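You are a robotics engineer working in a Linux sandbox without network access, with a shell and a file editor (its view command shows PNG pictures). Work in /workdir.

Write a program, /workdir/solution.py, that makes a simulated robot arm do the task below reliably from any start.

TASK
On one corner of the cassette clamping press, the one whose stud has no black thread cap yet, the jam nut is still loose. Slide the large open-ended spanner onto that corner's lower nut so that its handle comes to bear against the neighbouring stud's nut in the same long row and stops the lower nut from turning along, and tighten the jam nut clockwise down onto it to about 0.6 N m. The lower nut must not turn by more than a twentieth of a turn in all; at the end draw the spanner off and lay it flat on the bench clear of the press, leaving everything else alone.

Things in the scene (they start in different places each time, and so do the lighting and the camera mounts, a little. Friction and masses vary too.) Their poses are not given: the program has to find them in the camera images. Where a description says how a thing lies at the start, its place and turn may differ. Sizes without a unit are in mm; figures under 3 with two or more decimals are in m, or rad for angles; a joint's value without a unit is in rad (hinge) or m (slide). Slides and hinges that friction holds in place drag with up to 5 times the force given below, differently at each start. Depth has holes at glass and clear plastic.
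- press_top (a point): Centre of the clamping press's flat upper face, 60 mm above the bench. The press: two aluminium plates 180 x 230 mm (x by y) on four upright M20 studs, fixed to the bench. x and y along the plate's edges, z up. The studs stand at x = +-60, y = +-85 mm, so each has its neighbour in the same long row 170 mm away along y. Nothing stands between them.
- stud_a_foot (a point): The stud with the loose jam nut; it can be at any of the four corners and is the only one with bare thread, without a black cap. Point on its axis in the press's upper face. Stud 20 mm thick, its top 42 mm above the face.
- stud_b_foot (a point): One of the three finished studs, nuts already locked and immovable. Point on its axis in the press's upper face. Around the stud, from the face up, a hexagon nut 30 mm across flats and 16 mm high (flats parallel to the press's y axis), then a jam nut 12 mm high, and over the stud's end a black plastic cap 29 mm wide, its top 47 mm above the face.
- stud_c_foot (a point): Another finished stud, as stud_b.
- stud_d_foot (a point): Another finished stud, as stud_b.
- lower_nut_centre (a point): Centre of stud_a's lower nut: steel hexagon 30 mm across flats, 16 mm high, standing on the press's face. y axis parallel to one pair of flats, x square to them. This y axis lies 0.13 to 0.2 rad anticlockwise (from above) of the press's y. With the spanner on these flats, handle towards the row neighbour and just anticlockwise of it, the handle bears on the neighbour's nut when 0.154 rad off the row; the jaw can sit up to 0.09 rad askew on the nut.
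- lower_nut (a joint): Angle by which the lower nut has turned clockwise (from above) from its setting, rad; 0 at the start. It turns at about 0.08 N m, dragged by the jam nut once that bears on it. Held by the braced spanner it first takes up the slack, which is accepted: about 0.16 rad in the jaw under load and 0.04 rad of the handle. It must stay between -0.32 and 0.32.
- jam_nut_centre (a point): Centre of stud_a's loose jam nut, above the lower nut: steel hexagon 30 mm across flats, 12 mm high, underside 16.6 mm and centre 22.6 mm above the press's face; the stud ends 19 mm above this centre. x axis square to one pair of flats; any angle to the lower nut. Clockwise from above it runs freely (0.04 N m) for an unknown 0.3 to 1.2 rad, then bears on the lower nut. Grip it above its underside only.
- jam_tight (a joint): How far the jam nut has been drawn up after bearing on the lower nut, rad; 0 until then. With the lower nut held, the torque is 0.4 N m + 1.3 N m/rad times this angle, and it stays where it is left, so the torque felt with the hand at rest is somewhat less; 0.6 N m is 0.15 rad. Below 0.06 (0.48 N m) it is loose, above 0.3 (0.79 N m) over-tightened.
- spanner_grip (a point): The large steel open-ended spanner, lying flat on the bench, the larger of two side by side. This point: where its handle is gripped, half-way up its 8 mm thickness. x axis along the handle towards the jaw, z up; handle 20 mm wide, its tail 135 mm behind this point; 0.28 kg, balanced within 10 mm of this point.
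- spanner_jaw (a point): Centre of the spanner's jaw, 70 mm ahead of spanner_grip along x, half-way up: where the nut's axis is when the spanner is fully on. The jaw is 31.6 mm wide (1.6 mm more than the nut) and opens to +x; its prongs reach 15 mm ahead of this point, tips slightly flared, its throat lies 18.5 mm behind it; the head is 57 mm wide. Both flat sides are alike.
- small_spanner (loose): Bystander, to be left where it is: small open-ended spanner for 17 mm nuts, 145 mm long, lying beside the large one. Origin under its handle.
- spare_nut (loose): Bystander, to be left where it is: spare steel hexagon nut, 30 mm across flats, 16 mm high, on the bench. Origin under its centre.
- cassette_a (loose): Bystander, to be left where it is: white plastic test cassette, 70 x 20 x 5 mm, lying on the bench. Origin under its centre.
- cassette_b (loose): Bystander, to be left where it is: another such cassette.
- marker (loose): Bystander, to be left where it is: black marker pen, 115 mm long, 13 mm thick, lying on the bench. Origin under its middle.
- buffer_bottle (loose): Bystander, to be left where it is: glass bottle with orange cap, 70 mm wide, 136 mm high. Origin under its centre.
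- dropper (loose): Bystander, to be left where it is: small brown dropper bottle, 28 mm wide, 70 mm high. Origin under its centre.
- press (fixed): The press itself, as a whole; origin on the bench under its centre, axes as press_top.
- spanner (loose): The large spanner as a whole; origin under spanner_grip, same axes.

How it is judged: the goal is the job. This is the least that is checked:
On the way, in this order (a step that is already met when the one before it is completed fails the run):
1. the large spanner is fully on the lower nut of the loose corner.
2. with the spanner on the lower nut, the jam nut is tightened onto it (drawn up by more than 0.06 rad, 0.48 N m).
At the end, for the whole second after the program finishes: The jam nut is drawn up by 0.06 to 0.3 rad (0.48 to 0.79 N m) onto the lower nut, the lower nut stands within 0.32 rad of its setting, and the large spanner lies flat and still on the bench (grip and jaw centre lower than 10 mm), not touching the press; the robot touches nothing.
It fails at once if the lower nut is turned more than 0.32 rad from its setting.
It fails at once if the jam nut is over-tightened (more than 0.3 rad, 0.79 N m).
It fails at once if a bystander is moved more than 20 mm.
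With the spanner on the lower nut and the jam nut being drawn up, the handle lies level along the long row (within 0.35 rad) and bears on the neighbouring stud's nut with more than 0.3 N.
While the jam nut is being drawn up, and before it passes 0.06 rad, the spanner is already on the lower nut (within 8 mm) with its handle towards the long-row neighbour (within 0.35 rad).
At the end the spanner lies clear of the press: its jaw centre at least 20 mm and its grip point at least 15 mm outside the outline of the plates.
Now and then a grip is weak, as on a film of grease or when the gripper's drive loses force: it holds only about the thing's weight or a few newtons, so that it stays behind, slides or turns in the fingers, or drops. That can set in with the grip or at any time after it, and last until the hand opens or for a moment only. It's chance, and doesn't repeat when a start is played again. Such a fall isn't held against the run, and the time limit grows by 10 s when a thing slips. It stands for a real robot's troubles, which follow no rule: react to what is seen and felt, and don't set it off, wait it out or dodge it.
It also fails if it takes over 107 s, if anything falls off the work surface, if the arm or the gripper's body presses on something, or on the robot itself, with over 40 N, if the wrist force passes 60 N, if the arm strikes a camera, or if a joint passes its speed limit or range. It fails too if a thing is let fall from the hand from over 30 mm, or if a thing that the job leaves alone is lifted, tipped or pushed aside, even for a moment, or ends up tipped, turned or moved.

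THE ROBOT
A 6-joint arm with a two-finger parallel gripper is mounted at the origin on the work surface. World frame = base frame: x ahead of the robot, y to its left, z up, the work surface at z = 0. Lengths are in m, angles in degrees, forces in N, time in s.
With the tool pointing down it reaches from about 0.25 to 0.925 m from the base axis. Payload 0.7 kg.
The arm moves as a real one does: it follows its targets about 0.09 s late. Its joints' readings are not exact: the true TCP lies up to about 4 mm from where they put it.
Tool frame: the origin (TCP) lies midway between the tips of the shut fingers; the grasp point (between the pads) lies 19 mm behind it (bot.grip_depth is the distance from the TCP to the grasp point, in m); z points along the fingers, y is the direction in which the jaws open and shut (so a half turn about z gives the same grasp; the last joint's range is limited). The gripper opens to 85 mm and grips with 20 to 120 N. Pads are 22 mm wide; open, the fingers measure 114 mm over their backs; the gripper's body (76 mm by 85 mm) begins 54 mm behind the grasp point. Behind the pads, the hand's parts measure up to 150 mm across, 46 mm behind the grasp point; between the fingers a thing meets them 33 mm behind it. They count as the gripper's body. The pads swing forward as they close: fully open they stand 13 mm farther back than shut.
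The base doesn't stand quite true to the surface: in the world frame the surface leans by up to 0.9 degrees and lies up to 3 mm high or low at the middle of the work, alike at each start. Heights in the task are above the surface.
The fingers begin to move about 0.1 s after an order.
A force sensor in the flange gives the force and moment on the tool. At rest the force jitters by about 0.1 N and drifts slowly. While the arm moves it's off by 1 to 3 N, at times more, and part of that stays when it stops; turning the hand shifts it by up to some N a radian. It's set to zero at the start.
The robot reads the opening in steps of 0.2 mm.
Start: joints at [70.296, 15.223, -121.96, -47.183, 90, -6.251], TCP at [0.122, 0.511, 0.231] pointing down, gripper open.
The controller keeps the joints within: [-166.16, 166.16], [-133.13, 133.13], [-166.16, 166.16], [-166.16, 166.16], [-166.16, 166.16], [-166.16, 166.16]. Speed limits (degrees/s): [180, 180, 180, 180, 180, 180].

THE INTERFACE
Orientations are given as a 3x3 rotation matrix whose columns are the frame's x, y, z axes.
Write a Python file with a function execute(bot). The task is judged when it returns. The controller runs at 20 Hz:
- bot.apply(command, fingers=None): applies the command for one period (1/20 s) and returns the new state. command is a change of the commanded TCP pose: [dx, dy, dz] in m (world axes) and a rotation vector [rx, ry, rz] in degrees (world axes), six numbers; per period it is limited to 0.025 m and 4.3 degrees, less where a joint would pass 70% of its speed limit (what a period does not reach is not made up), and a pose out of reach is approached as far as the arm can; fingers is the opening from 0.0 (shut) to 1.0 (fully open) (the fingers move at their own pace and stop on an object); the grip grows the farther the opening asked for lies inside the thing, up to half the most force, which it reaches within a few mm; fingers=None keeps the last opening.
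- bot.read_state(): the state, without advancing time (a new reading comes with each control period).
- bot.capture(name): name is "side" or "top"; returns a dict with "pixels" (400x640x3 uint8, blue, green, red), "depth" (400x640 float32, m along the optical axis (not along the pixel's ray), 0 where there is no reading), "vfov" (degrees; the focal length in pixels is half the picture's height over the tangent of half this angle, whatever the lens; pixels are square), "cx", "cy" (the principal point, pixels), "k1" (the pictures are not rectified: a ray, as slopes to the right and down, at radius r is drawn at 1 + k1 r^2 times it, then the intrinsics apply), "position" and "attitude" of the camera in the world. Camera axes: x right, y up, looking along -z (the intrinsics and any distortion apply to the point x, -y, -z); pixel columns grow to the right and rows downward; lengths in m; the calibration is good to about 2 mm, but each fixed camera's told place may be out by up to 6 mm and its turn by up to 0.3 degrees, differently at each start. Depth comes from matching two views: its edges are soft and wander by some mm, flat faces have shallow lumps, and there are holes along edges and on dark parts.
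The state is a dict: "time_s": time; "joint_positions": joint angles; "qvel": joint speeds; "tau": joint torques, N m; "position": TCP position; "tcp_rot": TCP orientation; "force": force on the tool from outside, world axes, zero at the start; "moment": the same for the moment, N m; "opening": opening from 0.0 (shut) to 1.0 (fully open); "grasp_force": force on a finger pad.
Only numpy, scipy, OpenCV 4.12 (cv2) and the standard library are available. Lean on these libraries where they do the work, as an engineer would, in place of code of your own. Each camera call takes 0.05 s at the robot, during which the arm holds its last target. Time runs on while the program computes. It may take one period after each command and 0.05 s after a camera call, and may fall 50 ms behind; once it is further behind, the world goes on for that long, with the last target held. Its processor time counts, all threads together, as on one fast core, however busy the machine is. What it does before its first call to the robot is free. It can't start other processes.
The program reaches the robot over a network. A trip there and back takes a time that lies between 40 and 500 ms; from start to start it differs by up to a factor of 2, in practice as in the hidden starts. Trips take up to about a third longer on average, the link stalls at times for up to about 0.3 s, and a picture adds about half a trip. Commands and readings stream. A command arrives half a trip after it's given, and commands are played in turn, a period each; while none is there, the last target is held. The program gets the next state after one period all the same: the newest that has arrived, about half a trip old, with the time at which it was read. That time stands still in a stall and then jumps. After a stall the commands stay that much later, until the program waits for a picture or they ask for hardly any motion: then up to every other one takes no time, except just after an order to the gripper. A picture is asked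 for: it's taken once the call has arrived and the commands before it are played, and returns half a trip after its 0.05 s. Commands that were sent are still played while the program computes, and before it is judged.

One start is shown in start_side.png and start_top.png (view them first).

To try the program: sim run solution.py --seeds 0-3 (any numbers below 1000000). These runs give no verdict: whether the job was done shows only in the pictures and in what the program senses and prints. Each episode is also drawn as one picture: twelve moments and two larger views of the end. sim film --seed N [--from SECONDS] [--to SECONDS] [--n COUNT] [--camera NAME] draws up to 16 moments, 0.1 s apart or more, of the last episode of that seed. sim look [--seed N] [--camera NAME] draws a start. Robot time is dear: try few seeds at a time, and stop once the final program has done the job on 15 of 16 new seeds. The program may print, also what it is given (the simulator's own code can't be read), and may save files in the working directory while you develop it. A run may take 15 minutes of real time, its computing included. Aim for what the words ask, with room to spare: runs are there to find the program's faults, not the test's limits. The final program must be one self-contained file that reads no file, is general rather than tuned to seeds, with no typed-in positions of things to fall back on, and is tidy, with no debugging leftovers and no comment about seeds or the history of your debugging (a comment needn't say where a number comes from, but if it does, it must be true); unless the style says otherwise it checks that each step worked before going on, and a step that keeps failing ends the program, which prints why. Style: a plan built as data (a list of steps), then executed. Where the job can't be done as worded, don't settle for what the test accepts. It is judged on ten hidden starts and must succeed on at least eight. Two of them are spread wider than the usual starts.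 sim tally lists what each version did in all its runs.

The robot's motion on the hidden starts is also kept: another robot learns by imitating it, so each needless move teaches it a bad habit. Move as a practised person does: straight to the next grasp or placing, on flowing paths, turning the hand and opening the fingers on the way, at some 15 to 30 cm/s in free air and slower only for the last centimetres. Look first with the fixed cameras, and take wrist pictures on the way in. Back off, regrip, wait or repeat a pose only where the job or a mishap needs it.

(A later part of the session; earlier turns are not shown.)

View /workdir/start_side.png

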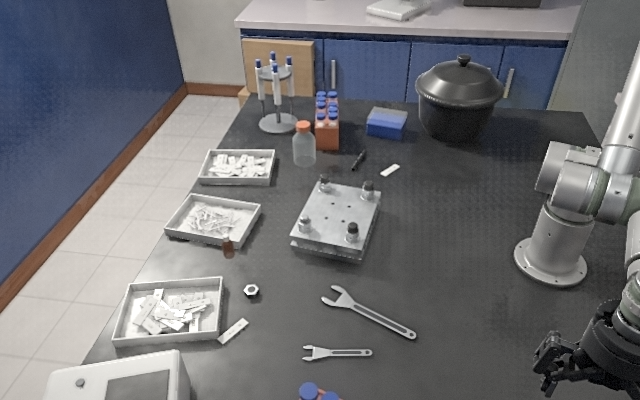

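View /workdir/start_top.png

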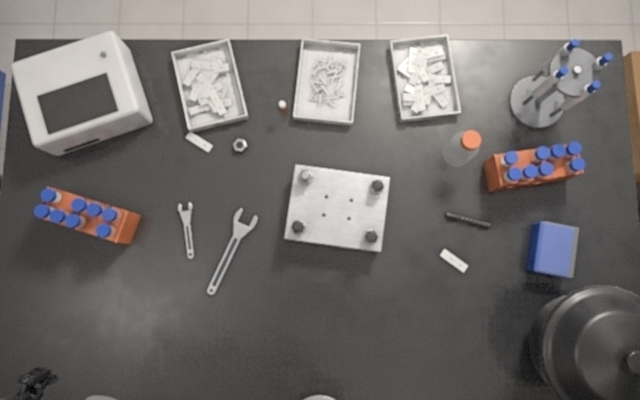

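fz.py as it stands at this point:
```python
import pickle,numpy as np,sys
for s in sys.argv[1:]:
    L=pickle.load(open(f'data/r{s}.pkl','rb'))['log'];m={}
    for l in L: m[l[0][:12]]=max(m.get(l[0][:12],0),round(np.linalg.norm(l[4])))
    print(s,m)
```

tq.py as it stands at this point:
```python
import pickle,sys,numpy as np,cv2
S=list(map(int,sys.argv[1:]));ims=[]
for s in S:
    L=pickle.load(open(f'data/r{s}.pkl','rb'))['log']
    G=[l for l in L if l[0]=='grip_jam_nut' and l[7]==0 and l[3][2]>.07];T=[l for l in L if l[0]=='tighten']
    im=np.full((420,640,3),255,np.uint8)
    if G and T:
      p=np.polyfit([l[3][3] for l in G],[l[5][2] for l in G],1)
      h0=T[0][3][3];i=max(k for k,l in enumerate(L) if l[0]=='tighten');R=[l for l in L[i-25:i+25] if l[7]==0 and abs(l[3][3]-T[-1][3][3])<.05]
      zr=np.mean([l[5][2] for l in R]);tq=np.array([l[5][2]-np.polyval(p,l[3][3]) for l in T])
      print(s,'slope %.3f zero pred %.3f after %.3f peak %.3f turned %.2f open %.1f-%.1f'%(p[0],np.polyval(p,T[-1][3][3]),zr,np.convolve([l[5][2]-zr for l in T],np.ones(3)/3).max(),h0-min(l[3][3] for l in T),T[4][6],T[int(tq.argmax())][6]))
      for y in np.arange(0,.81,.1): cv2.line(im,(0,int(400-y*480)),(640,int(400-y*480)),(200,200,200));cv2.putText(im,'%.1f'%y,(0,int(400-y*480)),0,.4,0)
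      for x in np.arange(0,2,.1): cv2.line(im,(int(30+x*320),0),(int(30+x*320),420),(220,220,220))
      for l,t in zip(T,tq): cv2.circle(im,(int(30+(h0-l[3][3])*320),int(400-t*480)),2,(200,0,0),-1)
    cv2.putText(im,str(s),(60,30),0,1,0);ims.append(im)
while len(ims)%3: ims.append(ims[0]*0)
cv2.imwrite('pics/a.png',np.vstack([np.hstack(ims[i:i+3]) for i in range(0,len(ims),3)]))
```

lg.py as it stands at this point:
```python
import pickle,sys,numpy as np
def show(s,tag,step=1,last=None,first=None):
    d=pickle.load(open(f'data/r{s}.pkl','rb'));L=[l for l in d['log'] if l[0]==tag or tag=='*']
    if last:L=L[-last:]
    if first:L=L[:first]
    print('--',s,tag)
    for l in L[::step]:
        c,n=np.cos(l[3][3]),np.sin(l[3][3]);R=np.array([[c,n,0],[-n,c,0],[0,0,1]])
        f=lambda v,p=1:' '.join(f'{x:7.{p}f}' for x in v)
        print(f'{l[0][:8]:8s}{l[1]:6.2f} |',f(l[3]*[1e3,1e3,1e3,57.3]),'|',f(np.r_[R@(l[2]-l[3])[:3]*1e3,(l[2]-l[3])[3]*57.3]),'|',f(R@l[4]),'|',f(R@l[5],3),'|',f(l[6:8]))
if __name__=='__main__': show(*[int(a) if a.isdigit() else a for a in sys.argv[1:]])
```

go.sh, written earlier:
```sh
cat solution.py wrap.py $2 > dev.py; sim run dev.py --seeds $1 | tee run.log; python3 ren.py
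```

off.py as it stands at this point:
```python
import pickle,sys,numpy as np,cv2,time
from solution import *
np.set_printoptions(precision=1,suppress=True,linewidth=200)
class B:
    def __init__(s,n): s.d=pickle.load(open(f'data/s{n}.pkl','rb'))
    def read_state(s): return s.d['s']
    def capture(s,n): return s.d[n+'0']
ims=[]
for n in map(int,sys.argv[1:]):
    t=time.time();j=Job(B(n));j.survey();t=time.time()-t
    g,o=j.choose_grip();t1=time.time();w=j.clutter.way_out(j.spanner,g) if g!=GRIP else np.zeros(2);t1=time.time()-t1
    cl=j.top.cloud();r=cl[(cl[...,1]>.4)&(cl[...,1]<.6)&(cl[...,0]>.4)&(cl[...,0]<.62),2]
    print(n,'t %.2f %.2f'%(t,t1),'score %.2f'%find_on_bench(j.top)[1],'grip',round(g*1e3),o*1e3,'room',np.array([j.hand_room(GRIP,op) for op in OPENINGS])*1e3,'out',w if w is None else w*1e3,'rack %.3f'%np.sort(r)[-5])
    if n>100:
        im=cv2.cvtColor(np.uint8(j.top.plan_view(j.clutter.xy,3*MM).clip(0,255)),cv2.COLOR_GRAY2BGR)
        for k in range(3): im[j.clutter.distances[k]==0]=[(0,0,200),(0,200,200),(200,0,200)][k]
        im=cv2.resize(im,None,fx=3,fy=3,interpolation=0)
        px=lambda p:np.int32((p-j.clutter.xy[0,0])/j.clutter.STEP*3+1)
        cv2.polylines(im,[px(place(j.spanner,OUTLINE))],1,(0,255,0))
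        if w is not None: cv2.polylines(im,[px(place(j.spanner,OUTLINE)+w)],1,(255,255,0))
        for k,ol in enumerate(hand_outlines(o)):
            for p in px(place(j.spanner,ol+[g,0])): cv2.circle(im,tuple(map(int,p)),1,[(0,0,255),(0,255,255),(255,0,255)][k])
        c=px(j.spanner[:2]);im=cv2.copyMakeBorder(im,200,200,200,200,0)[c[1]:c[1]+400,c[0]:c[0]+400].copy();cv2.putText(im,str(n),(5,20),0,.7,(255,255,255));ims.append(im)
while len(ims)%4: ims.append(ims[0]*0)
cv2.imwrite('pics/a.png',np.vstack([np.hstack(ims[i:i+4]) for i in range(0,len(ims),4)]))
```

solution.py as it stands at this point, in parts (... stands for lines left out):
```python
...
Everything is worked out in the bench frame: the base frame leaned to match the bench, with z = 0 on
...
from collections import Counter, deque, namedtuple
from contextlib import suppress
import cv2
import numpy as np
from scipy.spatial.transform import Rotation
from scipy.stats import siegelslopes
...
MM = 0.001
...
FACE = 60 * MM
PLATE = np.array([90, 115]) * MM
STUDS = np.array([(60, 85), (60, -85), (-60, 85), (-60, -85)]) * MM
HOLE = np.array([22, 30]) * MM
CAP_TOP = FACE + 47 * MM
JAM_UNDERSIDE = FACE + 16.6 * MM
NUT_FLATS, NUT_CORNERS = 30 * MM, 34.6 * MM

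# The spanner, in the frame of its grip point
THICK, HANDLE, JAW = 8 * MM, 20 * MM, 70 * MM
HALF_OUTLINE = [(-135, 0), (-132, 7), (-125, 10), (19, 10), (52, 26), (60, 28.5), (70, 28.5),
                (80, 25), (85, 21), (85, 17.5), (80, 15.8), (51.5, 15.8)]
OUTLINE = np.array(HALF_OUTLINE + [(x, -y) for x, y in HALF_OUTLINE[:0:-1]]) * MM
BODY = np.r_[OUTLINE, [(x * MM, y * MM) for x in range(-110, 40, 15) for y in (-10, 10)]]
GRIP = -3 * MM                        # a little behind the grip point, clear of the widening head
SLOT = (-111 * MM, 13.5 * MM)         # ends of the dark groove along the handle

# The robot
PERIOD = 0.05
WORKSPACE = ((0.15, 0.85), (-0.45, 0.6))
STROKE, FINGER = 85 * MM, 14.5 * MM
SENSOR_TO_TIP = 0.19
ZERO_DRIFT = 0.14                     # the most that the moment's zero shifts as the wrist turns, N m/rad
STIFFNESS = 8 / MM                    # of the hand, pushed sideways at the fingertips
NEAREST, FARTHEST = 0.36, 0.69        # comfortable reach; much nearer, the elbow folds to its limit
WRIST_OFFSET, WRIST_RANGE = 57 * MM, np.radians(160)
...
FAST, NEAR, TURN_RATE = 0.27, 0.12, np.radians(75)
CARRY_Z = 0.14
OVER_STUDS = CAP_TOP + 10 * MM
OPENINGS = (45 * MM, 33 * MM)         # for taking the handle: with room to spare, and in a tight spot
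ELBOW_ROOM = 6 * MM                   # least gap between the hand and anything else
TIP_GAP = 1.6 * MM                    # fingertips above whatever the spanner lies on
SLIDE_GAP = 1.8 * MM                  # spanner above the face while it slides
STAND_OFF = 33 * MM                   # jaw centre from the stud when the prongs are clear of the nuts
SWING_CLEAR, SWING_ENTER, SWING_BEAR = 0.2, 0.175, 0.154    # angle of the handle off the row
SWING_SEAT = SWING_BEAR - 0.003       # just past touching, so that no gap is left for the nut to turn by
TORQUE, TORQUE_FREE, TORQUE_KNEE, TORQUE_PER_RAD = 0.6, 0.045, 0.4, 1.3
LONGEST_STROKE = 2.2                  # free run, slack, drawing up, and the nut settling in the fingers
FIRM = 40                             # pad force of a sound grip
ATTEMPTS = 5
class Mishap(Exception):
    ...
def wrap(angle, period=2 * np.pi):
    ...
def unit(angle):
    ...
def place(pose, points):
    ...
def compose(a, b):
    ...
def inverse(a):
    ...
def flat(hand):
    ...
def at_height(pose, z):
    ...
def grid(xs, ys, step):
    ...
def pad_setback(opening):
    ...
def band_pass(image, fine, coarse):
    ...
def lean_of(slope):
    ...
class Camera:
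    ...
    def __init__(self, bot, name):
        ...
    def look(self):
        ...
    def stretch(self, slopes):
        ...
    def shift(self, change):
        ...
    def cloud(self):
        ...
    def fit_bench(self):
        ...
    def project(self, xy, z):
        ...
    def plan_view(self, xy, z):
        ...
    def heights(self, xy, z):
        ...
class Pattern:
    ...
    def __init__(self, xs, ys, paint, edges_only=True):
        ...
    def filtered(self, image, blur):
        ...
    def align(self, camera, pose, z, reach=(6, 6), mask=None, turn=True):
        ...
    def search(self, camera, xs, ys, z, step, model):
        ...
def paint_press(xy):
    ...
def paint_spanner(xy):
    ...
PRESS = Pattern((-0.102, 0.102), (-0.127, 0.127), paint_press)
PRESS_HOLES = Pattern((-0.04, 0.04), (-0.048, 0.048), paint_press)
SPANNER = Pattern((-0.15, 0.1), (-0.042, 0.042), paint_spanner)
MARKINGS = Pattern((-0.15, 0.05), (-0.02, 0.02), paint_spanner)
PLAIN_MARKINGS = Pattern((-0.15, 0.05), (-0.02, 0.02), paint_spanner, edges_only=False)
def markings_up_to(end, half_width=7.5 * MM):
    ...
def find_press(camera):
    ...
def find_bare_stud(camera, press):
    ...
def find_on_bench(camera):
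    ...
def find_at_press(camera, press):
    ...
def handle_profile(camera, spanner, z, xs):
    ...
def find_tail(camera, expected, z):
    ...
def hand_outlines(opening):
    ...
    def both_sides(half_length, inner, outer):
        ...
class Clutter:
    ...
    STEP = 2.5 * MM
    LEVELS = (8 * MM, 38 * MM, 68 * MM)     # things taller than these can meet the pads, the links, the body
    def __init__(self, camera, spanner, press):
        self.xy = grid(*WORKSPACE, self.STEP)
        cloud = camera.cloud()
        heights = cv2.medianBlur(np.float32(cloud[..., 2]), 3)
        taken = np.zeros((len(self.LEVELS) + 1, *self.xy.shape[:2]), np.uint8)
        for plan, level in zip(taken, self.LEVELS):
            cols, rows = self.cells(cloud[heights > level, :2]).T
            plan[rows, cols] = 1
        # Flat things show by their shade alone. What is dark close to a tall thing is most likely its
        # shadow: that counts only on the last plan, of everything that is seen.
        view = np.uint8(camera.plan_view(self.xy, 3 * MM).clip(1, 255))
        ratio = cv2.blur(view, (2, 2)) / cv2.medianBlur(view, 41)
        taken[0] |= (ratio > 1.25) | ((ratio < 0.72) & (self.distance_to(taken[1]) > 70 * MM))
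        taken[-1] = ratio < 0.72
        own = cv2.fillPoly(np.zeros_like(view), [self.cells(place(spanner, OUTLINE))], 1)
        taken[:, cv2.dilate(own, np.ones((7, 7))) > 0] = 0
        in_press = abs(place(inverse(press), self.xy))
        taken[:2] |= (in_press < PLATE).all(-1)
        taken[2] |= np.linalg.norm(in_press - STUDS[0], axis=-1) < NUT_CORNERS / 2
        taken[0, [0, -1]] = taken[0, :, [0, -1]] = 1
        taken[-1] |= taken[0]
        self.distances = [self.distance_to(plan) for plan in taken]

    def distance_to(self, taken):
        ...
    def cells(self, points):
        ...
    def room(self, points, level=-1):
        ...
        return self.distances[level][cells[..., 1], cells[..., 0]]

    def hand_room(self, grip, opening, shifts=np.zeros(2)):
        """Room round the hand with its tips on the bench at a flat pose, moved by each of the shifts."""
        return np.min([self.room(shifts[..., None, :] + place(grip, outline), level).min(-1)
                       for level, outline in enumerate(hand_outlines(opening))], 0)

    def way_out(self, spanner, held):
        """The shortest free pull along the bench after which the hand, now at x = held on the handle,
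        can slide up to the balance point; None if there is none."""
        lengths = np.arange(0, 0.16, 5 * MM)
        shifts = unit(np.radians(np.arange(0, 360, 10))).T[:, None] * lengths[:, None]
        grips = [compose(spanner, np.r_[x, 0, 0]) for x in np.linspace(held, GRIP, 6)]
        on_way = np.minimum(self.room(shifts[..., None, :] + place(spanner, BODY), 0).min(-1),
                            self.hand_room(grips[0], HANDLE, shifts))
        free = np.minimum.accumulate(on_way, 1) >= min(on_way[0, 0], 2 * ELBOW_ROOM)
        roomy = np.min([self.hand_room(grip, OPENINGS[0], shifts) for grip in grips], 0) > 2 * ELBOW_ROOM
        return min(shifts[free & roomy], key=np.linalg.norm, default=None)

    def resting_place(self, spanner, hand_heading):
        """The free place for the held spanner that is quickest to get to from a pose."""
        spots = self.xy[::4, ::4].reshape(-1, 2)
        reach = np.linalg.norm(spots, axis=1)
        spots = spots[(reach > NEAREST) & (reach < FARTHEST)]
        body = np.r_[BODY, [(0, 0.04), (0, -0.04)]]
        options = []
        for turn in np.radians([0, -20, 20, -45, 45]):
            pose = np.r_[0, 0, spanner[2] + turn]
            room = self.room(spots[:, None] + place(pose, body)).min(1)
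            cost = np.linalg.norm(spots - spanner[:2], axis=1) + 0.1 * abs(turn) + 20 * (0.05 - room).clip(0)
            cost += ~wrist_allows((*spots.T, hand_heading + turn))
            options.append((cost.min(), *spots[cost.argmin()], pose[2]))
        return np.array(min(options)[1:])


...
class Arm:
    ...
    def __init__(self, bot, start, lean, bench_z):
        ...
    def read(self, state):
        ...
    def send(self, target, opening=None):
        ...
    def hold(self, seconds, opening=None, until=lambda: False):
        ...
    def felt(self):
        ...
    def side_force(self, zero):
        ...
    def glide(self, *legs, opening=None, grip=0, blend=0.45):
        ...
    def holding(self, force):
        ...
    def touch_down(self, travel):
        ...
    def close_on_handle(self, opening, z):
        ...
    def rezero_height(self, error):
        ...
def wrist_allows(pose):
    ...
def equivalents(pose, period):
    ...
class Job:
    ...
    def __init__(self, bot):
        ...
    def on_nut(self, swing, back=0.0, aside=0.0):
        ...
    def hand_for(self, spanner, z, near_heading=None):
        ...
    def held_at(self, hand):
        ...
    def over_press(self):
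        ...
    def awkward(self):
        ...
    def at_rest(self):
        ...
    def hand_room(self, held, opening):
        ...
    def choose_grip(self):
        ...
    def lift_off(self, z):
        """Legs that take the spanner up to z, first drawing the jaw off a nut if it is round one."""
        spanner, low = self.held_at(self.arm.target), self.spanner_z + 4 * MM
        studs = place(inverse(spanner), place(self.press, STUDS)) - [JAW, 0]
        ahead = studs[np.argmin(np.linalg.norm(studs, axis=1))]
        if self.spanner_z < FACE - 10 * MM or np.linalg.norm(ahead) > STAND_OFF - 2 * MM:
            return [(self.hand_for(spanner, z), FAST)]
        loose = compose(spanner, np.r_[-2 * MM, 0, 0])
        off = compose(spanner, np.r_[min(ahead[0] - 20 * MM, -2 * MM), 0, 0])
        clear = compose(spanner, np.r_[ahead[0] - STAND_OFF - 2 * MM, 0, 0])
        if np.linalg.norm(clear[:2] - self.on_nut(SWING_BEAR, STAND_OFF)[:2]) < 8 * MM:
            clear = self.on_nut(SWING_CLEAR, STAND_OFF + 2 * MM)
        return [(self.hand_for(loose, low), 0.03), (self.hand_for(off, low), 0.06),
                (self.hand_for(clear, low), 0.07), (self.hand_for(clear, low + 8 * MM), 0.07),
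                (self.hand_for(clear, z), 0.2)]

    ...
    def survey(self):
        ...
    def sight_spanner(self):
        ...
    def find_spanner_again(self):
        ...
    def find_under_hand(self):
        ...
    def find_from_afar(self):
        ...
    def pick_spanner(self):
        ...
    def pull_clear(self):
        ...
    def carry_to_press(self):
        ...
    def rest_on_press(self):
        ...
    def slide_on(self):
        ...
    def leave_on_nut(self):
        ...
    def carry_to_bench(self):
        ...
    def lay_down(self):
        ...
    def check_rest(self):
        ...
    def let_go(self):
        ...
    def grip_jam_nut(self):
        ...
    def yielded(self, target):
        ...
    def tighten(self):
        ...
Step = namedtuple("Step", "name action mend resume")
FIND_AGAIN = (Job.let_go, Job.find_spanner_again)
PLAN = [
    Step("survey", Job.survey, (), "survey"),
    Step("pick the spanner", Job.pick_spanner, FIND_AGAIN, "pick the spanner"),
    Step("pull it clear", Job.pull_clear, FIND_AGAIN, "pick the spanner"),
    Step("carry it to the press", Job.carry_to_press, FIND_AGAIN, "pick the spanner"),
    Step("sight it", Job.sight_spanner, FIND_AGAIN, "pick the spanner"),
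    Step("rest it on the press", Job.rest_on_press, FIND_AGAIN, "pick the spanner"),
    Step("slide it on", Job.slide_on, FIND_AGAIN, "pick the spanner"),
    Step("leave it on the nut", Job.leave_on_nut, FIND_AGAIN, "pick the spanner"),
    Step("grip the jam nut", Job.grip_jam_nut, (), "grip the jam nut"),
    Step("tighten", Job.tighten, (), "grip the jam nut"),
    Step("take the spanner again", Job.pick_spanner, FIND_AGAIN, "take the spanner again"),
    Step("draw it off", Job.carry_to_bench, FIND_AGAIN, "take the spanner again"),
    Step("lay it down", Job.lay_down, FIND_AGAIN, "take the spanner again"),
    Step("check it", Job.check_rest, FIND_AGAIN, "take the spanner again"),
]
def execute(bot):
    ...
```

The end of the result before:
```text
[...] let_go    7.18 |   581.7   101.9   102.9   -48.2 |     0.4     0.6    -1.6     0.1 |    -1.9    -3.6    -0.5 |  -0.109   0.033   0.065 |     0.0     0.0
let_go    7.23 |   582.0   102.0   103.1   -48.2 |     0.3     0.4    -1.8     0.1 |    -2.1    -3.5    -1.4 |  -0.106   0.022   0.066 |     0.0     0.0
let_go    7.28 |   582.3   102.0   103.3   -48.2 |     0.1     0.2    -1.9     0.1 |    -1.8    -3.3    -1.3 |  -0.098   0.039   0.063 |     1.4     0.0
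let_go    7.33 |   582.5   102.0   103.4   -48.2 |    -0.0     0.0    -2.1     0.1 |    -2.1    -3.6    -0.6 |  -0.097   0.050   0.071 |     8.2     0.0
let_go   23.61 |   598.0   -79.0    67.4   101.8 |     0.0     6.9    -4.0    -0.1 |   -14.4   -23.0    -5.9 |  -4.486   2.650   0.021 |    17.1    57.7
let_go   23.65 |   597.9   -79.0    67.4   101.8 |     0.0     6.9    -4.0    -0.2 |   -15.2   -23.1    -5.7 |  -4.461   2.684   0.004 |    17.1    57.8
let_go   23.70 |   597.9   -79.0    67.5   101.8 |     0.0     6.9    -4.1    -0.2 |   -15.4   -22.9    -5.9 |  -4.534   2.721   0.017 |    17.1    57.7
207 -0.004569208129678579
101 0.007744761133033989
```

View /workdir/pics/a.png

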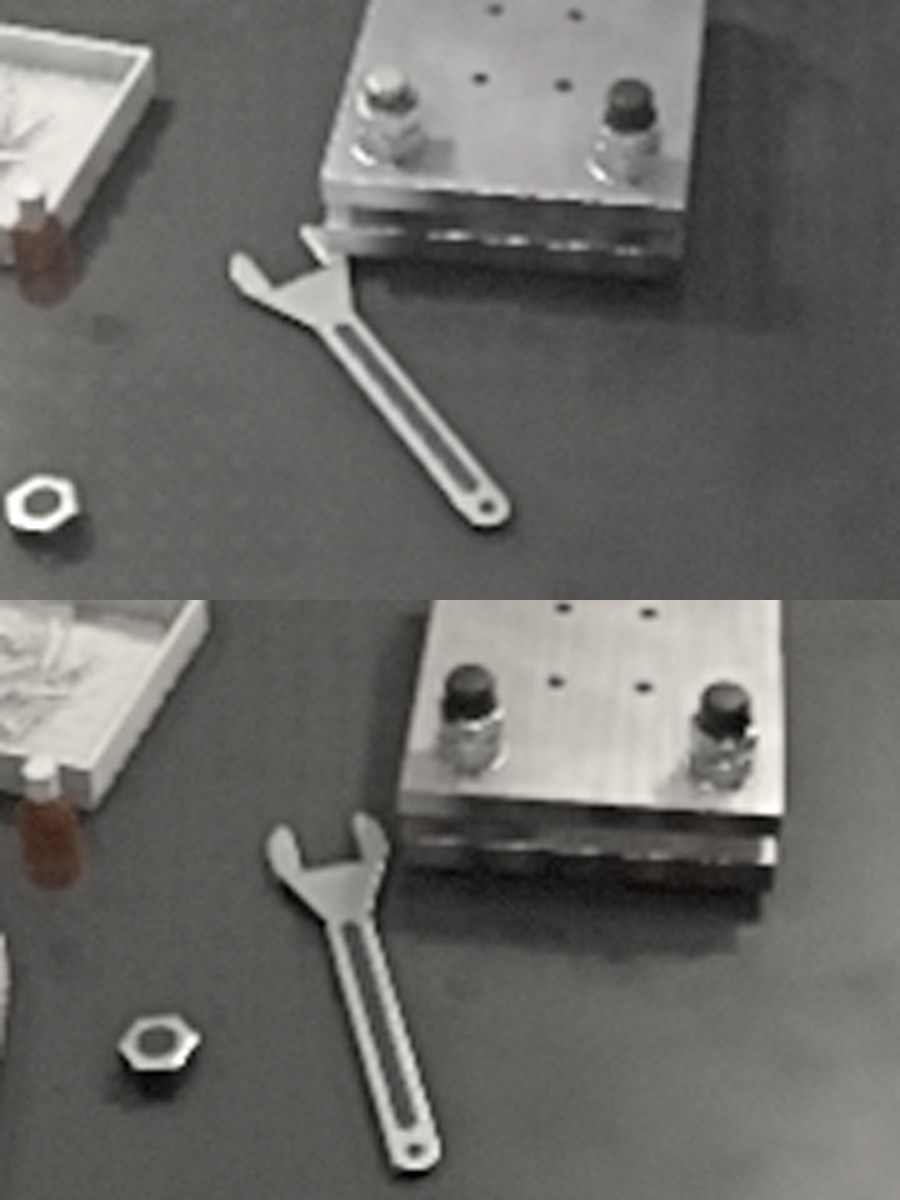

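```bash
cd /workdir && python3 - <<'E'
s=open('/workdir/solution.py').read()
def R(a,b):
    global s
    assert s.count(a)==1,a
    s=s.replace(a,b)
R("BODY = np.r_[OUTLINE, [(x * MM, y * MM) for x in range(-110, 40, 15) for y in (-10, 10)]]\n",
'''RIM = np.concatenate([np.linspace(a, b, int(np.linalg.norm(b - a) / (9 * MM)) + 1, endpoint=False)
                      for a, b in zip(OUTLINE, np.roll(OUTLINE, -1, 0))])
''')
R("body = np.r_[BODY, [(0, 0.04), (0, -0.04)]]","body = np.r_[RIM[::2], [(0, 0.04), (0, -0.04)]]")
R('''        self.distances = [self.distance_to(plan) for plan in taken]
''','''        self.distances = [self.distance_to(plan) - self.distance_to(1 - plan) for plan in taken]
''')
a=s.index('    def way_out');b=s.index('    def resting_place')
s=s[:a]+'''    def headroom(self, spanner, shifts=np.zeros(2)):
        """Whether the spanner can rise freely: it is not under, or close beside, a tall thing."""
        return self.room(shifts[..., None, :] + place(spanner, RIM), 1).min(-1) > 2 * ELBOW_ROOM

    def way_out(self, spanner, held):
        """The shortest free pull along the bench, by a hand at x = held on the handle, after which the
        hand can move up to the balance point and the spanner can rise; None if there is none."""
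        lengths = np.arange(0, 0.16, 5 * MM)
        shifts = unit(np.radians(np.arange(0, 360, 10))).T[:, None] * lengths[:, None]
        grips = [compose(spanner, np.r_[x, 0, 0]) for x in np.linspace(held, GRIP, 6)]
        room = np.dstack([self.room(shifts[..., None, :] + place(spanner, RIM), 0),
                          self.hand_room(grips[0], HANDLE, shifts)])
        no_worse = (room >= np.minimum(room[0, 0] - self.STEP, ELBOW_ROOM)).all(-1)
        good = np.logical_and.accumulate(no_worse, 1) & self.headroom(spanner, shifts)
        if held != GRIP:
            good &= np.min([self.hand_room(grip, OPENINGS[0], shifts) for grip in grips], 0) > 2 * ELBOW_ROOM
        return min(shifts[good], key=np.linalg.norm, default=None)

'''+s[b:]
R('''        """Legs that take the spanner up to z, first drawing the jaw off a nut if it is round one."""
        spanner, low = self.held_at(self.arm.target), self.spanner_z + 4 * MM
''','''        """Legs that take the spanner up to z, first drawing it from under the press or off a nut."""
        spanner, low = self.held_at(self.arm.target), self.spanner_z + 4 * MM
        if self.spanner_z == 0 and not self.clutter.headroom(spanner):
            shift = self.clutter.way_out(spanner, self.held)
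            if shift is not None:
                out = spanner + np.r_[shift, 0]
                return [(self.hand_for(out, MM), 0.06), (self.hand_for(out, low), 0.03),
                        (self.hand_for(out, z), FAST)]
''')
open('/workdir/solution.py','w').write(s)
E
sed -i 's/if g!=GRIP else np.zeros(2)/if g!=GRIP or not j.clutter.headroom(j.spanner) else np.zeros(2)/; s/distances\[k\]==0/distances[k]<=0/' off.py; python3 off.py $(seq 0 19) 101 203 207 216 218 271 244 270 247 258 212
```

View /workdir/pics/a.png

```text
0 t 0.38 0.00 score 0.94 grip -3 45.0 room [67.5 72.5] out [0. 0.] rack 0.122
1 t 0.37 0.00 score 0.95 grip -3 45.0 room [52.9 52.9] out [0. 0.] rack 0.120
2 t 0.36 0.00 score 0.89 grip -3 45.0 room [56.4 60.4] out [0. 0.] rack 0.121
3 t 0.34 0.00 score 0.96 grip -3 45.0 room [33.5 37.5] out [0. 0.] rack 0.121
4 t 0.38 0.00 score 0.95 grip -3 45.0 room [67.4 73.9] out [0. 0.] rack 0.122
5 t 0.38 0.00 score 0.93 grip -3 45.0 room [67.5 72.5] out [0. 0.] rack 0.120
6 t 0.32 0.00 score 0.95 grip -3 45.0 room [85.  87.5] out [0. 0.] rack 0.120
7 t 0.33 0.00 score 0.95 grip -3 45.0 room [30. 35.] out [0. 0.] rack 0.123
8 t 0.31 0.00 score 0.89 grip -3 45.0 room [76.4 78.9] out [0. 0.] rack 0.122
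9 t 0.33 0.00 score 0.95 grip -3 45.0 room [59.4 62.9] out [0. 0.] rack 0.121
10 t 0.33 0.00 score 0.96 grip -3 45.0 room [20. 25.] out [0. 0.] rack 0.123
11 t 0.37 0.00 score 0.87 grip -3 45.0 room [51.4 57.4] out [0. 0.] rack 0.122
12 t 0.38 0.00 score 0.96 grip -3 45.0 room [18. 24.] out [0. 0.] rack 0.121
13 t 0.39 0.00 score 0.93 grip -3 45.0 room [97.4 97.4] out [0. 0.] rack 0.122
14 t 0.39 0.00 score 0.92 grip -3 45.0 room [24.5 28.5] out [0. 0.] rack 0.121
15 t 0.39 0.00 score 0.94 grip -3 45.0 room [75.5 81.5] out [0. 0.] rack 0.121
16 t 0.35 0.00 score 0.87 grip -3 45.0 room [28.5 28.5] out [0. 0.] rack 0.122
17 t 0.34 0.00 score 0.95 grip -3 45.0 room [130. 130.] out [0. 0.] rack 0.123
18 t 0.35 0.00 score 0.88 grip -3 45.0 room [58.9 62.4] out [0. 0.] rack 0.124
19 t 0.32 0.00 score 0.93 grip -3 45.0 room [65.  68.5] out [0. 0.] rack 0.121
101 t 0.32 0.01 score 0.87 grip -3 45.0 room [20. 20.] out [5. 0.] rack 0.122
203 t 0.36 0.04 score 0.87 grip -48 45.0 room [-17.5 -13.5] out [-5.2 29.5] rack 0.121
207 t 0.34 0.01 score 0.89 grip -3 45.0 room [15. 20.] out [19.7  3.5] rack 0.121
216 t 0.33 0.00 score 0.93 grip -3 45.0 room [7.5 7.5] out [0. 0.] rack 0.121
218 t 0.33 0.00 score 0.93 grip -3 45.0 room [21.5 26.5] out [0. 0.] rack 0.121
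271 t 0.38 0.04 score 0.88 grip -108 45.0 room [-25.  -20.5] out [-27.5  47.6] rack 0.122
244 t 0.35 0.00 score 0.92 grip -3 33.0 room [ 5.  10.5] out [0. 0.] rack 0.123
270 t 0.33 0.00 score 0.89 grip -3 45.0 room [12.5 17.5] out [0. 0.] rack 0.122
247 t 0.34 0.04 score 0.95 grip -18 45.0 room [-2.5  5. ] out [-2.6 14.8] rack 0.121
258 t 0.37 0.04 score 0.86 grip -78 45.0 room [5.5 5.5] out [ -0. -25.] rack 0.120
212 t 0.35 0.00 score 0.94 grip -3 45.0 room [90.5 90.5] out [0. 0.] rack 0.123
```

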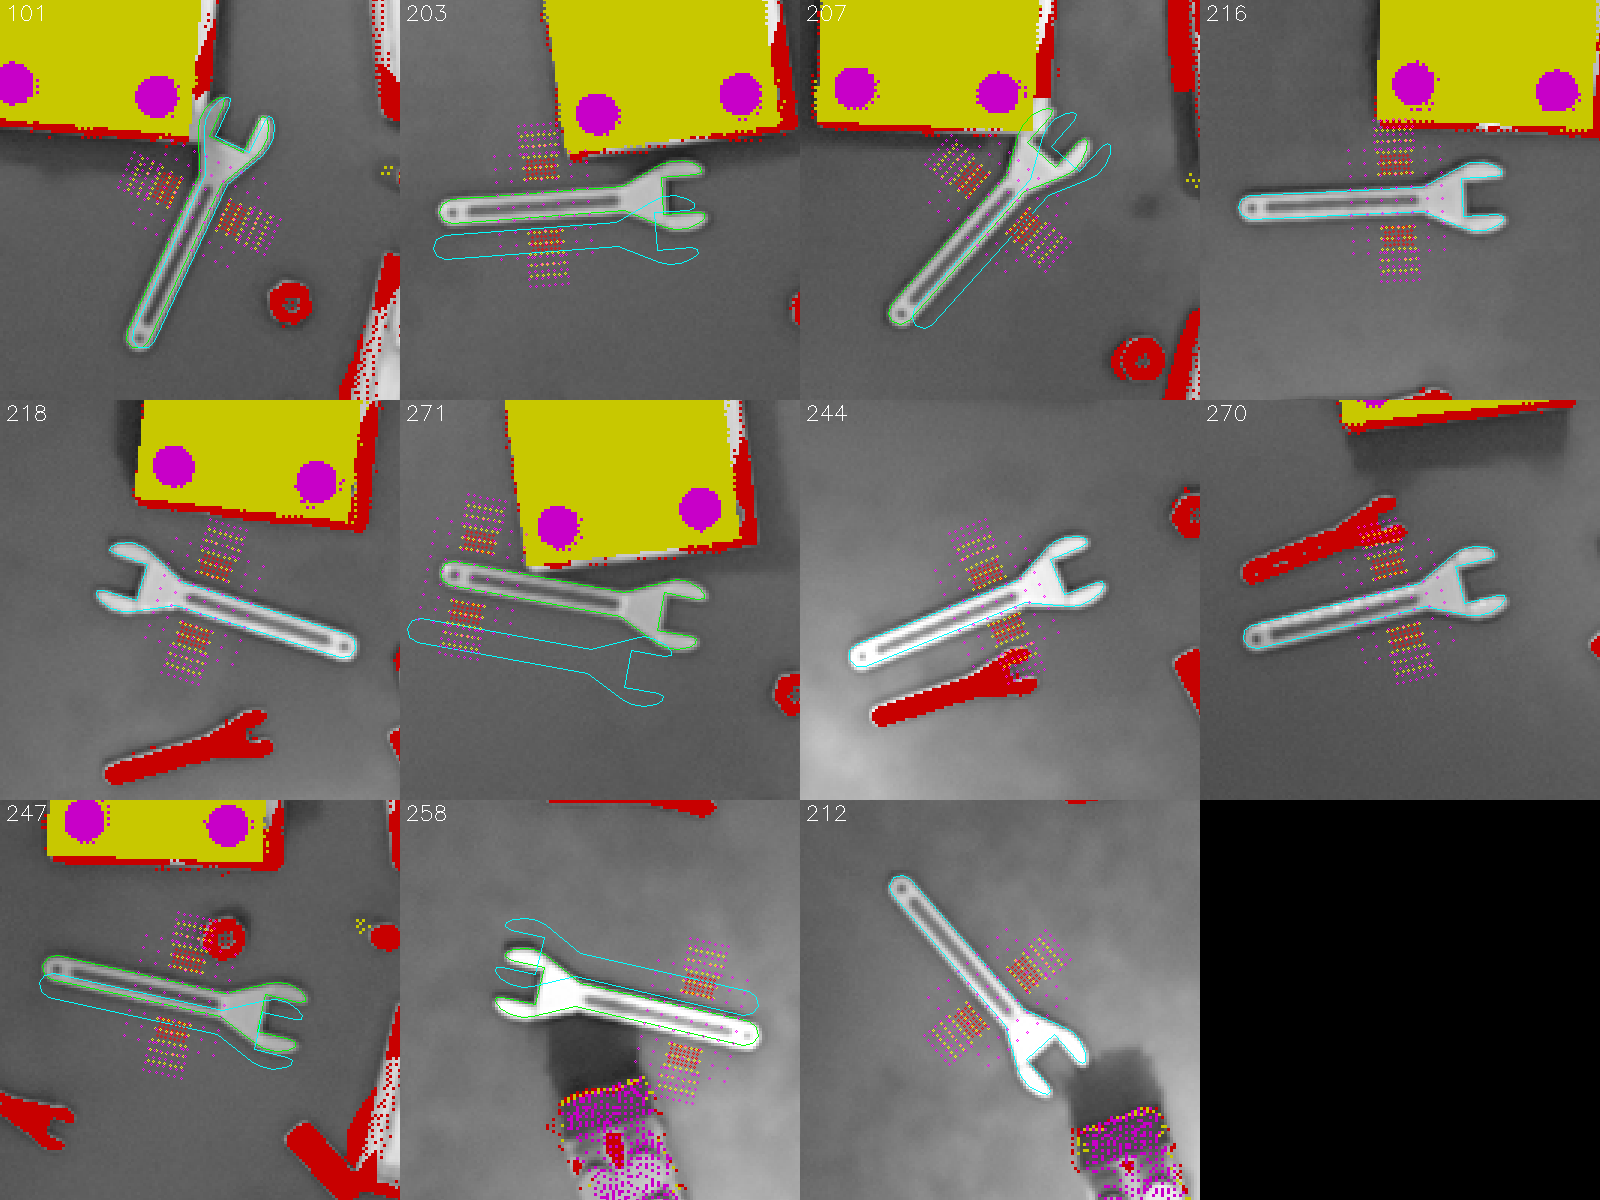

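```bash
cd /workdir && bash go.sh 207,101; python3 fz.py 207 101; python3 tq.py 101 207 203 216 271 247
```

View /workdir/pics/a.png

```text
seed 207: ran (33.72 s, 0.33 s of it while the program computed)
   {'wrist_N': 19.9, 'joint_speed': 0.47}
    [0.8 pick_spanner] dz 0.2 [6.3 carry_to_press] carry it to the press: the spanner slips in the fingers
    [6.7 let_go] [7.4 pick_spanner] dz -0.0 [9.5 carry_to_press] tail [ 0.54 -1.6   0.13] [13.4 rest_on_press] dz 0.9 [15.0 slide_on] [17.7 leave_on_nut] tail [ 0.11 -0.11 -0.04] [18.4 grip_jam_nut] [22.1 tighten] jam nut tightened to 0.62 N m
    [24.8 pick_spanner] [27.3 carry_to_bench] [30.6 lay_down] done
    key 374613
seed 101: ran (30.59 s, 0.28 s of it while the program computed)
   {'wrist_N': 20.88, 'joint_speed': 0.47}
    [1.0 pick_spanner] dz 0.5 [6.8 carry_to_press] tail [-0.85  1.6  -0.1 ] [9.5 rest_on_press] dz 1.7 [10.9 slide_on] [13.7 leave_on_nut] tail [-0.34 -0.28  0.01] [14.5 grip_jam_nut] [18.9 tighten] jam nut tightened to 0.56 N m
    [21.4 pick_spanner] [24.1 carry_to_bench] [26.9 lay_down] done
    key 357328
2 run
207 {'pick_spanner': 22, 'carry_to_pre': 9, 'let_go': 6, 'rest_on_pres': 5, 'slide_on': 7, 'leave_on_nut': 5, 'grip_jam_nut': 12, 'tighten': 15, 'carry_to_ben': 17, 'lay_down': 11}
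101 {'pick_spanner': 19, 'carry_to_pre': 6, 'rest_on_pres': 5, 'slide_on': 8, 'leave_on_nut': 7, 'grip_jam_nut': 21, 'tighten': 20, 'carry_to_ben': 15, 'lay_down': 15}
101 slope 0.038 zero pred -0.010 after 0.100 peak 0.572 turned 0.77 open 30.8-30.8
207 slope -0.030 zero pred 0.079 after 0.055 peak 0.623 turned 1.18 open 30.1-30.5
203 slope -0.003 zero pred 0.015 after 0.056 peak 0.612 turned 0.98 open 30.8-30.5
216 slope -0.002 zero pred 0.010 after 0.076 peak 0.605 turned 1.44 open 28.0-28.0
271 slope 0.052 zero pred -0.099 after -0.092 peak 0.637 turned 0.77 open 30.5-30.5
247 slope 0.002 zero pred 0.004 after 0.012 peak 0.589 turned 0.96 open 31.0-31.0
```

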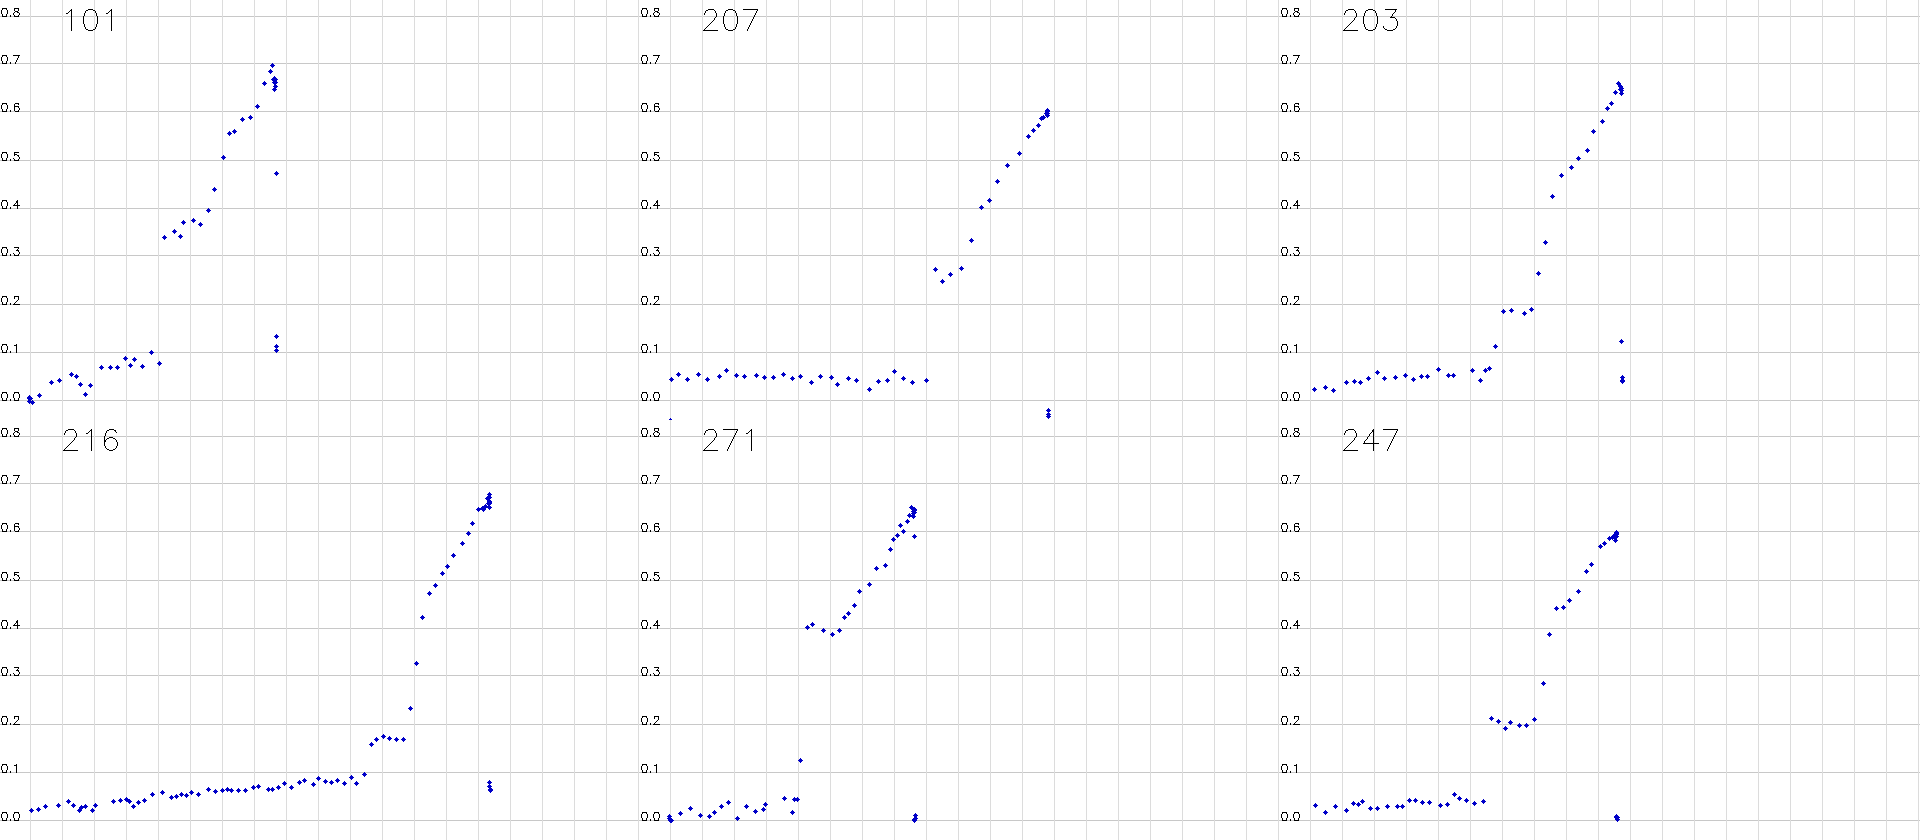

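```bash
cd /workdir && python3 lg.py 207 carry_to_press 1 | head -32; python3 lg.py 207 let_go 2
```

```text
-- 207 carry_to_press
carry_to  6.26 |   583.2   102.4     3.1   -48.1 |    -0.2    -0.7     0.0     0.0 |    -1.6    -3.6    -6.7 |  -0.015  -0.051   0.075 |    17.4    59.7
carry_to  6.30 |   583.2   102.4     3.2   -48.1 |    -0.1    -0.6    -0.1     0.0 |    -1.3    -3.4    -7.8 |   0.000  -0.063   0.071 |    17.4    59.7
carry_to  6.35 |   583.2   102.4     3.2   -48.1 |     0.2    -0.1    -0.1     0.0 |    -0.9    -2.9    -7.8 |   0.078  -0.105   0.094 |    17.4    59.7
carry_to  6.41 |   583.1   102.4     3.3   -48.1 |     0.7     0.7    -0.2     0.0 |    -2.3    -2.9    -3.8 |  -0.042   0.053   0.085 |    17.4    57.8
carry_to  6.46 |   583.1   102.4     3.5   -48.1 |     1.5     2.0    -0.4     0.0 |    -2.4    -3.3    -3.8 |  -0.093   0.052   0.081 |    18.6    32.4
carry_to  6.51 |   583.2   102.4     3.7   -48.1 |     2.0     2.7    -0.7     0.0 |    -2.2    -3.6    -3.0 |  -0.165   0.064   0.084 |    19.0    20.8
carry_to  6.56 |   583.2   102.4     3.7   -48.1 |     2.2     3.2    -0.8     0.0 |    -2.3    -3.3    -2.9 |  -0.121   0.062   0.075 |    19.0    20.6
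carry_to  6.60 |   583.2   102.4     3.7   -48.1 |     2.4     3.5    -0.7     0.0 |    -1.6    -2.6     0.2 |   0.036  -0.063   0.079 |    19.0    20.9
carry_to  9.50 |   588.3   104.6     3.0   -48.6 |    -0.1    -0.8     0.1     0.0 |    -2.7    -2.2    -4.7 |  -0.003   0.083   0.050 |    17.4    59.8
carry_to  9.57 |   588.3   104.6     3.4   -48.6 |    -0.1    -0.7    -0.3     0.0 |    -2.1    -2.3    -5.1 |  -0.047   0.133   0.042 |    17.4    59.8
carry_to  9.62 |   588.3   104.6     3.4   -48.6 |     0.2    -0.3    -0.3     0.0 |    -2.4    -2.7    -5.0 |  -0.049   0.144   0.042 |    17.4    59.8
carry_to  9.66 |   588.2   104.6     3.4   -48.6 |     0.6     0.4    -0.3     0.0 |    -1.8    -1.9    -5.4 |   0.033   0.029   0.082 |    17.4    59.8
carry_to  9.71 |   588.1   104.5     3.4   -48.6 |     1.4     1.6    -0.3     0.0 |    -1.4    -1.8    -5.6 |   0.059   0.031   0.098 |    17.4    59.8
carry_to  9.77 |   588.1   104.5     3.4   -48.6 |     2.3     3.1    -0.4     0.0 |    -1.6    -2.4    -5.3 |   0.029   0.047   0.076 |    17.4    59.8
carry_to  9.82 |   588.0   104.5     3.3   -48.6 |     3.4     4.9    -0.4     0.0 |    -1.6    -1.7    -4.8 |   0.083   0.018   0.102 |    17.4    59.8
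carry_to  9.86 |   587.8   104.5     3.1   -48.6 |     4.6     6.9    -0.2     0.0 |    -1.5    -1.9    -4.8 |   0.074  -0.005   0.089 |    17.4    59.8
carry_to  9.90 |   587.4   104.5     2.8   -48.6 |     5.9     8.9     0.5     0.0 |    -1.7    -2.6    -5.0 |   0.013   0.010   0.090 |    17.4    59.9
carry_to  9.96 |   588.3   104.6     2.8   -48.6 |     6.2     9.7     1.6     0.0 |    -3.6    -3.5    -4.7 |  -0.142   0.136   0.018 |    17.4    59.9
carry_to 10.02 |   591.3   104.8     3.7   -48.6 |     5.1     8.3     3.3     0.0 |    -1.9    -4.2    -4.8 |  -0.143   0.053   0.086 |    17.4    60.0
carry_to 10.06 |   594.2   105.0     4.7   -48.6 |     3.8     6.7     6.8     0.0 |    -2.5    -3.1    -4.4 |  -0.095  -0.023   0.072 |    17.4    60.0
carry_to 10.10 |   596.7   105.4     5.5   -48.6 |     2.6     5.0    12.7    -0.0 |    -2.0    -2.3    -2.7 |  -0.056  -0.006   0.058 |    17.4    60.0
carry_to 10.16 |   599.1   105.9     6.0   -48.6 |     1.5     3.0    20.9    -0.0 |    -2.2    -2.8    -3.8 |  -0.051  -0.029   0.057 |    17.4    60.0
carry_to 10.21 |   599.8   106.2     6.1   -48.6 |     1.3     2.3    31.3    -0.0 |    -2.6    -2.5    -5.1 |  -0.053  -0.024   0.060 |    17.4    60.0
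carry_to 10.26 |   599.9   106.4     7.6   -48.6 |     1.4     2.0    41.4    -0.0 |    -2.3    -3.3    -4.9 |  -0.125   0.017   0.068 |    17.4    60.0
carry_to 10.32 |   600.4   106.6    11.1   -48.6 |     1.2     1.5    50.1    -0.0 |    -2.0    -3.3    -5.3 |  -0.068  -0.041   0.061 |    17.4    60.0
carry_to 10.37 |   600.5   106.7    16.5   -48.6 |     1.2     1.4    57.1    -0.0 |    -2.9    -1.8    -6.0 |  -0.092   0.017   0.055 |    17.4    59.9
carry_to 10.42 |   601.1   106.8    24.9   -48.6 |     0.9     0.9    61.0    -0.0 |    -2.6    -2.6    -5.4 |  -0.101   0.000   0.070 |    17.4    60.0
carry_to 10.46 |   601.7   106.9    33.8   -48.6 |     0.6     0.3    64.4     0.0 |    -2.3    -3.7    -4.5 |  -0.073  -0.003   0.063 |    17.4    60.0
carry_to 10.51 |   602.3   107.0    45.6   -48.6 |     0.5    -0.4    64.1     0.3 |    -1.4    -5.2    -3.7 |  -0.090  -0.010   0.077 |    17.4    60.0
carry_to 10.56 |   602.4   107.0    58.0   -48.6 |     1.2    -1.0    61.8     0.9 |    -1.9    -4.5    -3.8 |  -0.084   0.000   0.076 |    17.4    60.0
carry_to 10.61 |   601.9   107.0    70.3   -48.6 |     2.7    -1.7    57.6     2.1 |    -1.0    -4.2    -3.7 |  -0.105  -0.003   0.065 |    17.4    60.0
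-- 207 let_go
let_go    6.65 |   583.3   102.4     3.6   -48.1 |     2.4     3.4    -0.6     0.0 |    -2.8    -4.1     0.9 |  -0.325   0.127   0.075 |    19.0    19.7
let_go    6.75 |   585.1   102.5     3.8   -48.1 |     1.2     1.9    -0.8     0.0 |    -2.6    -3.9    -3.2 |  -0.145   0.072   0.076 |    19.0    18.6
let_go    6.85 |   586.9   102.7     4.4   -48.1 |     0.2     0.5    -1.5     0.0 |    -3.3    -3.3    -2.3 |  -0.135   0.069   0.080 |    19.0    17.3
let_go    6.96 |   587.4   102.7     4.6   -48.1 |    -0.1     0.1    -1.7     0.0 |    -2.4    -3.7    -2.6 |  -0.155   0.067   0.075 |    19.0    16.8
let_go    7.05 |   587.8   102.7     4.8   -48.1 |    -0.4    -0.2    -1.9     0.0 |    -1.9    -3.3    -1.3 |  -0.101   0.025   0.066 |    26.1     0.0
Exception ignored on flushing sys.stdout:
BrokenPipeError: [Errno 32] Broken pipe
```

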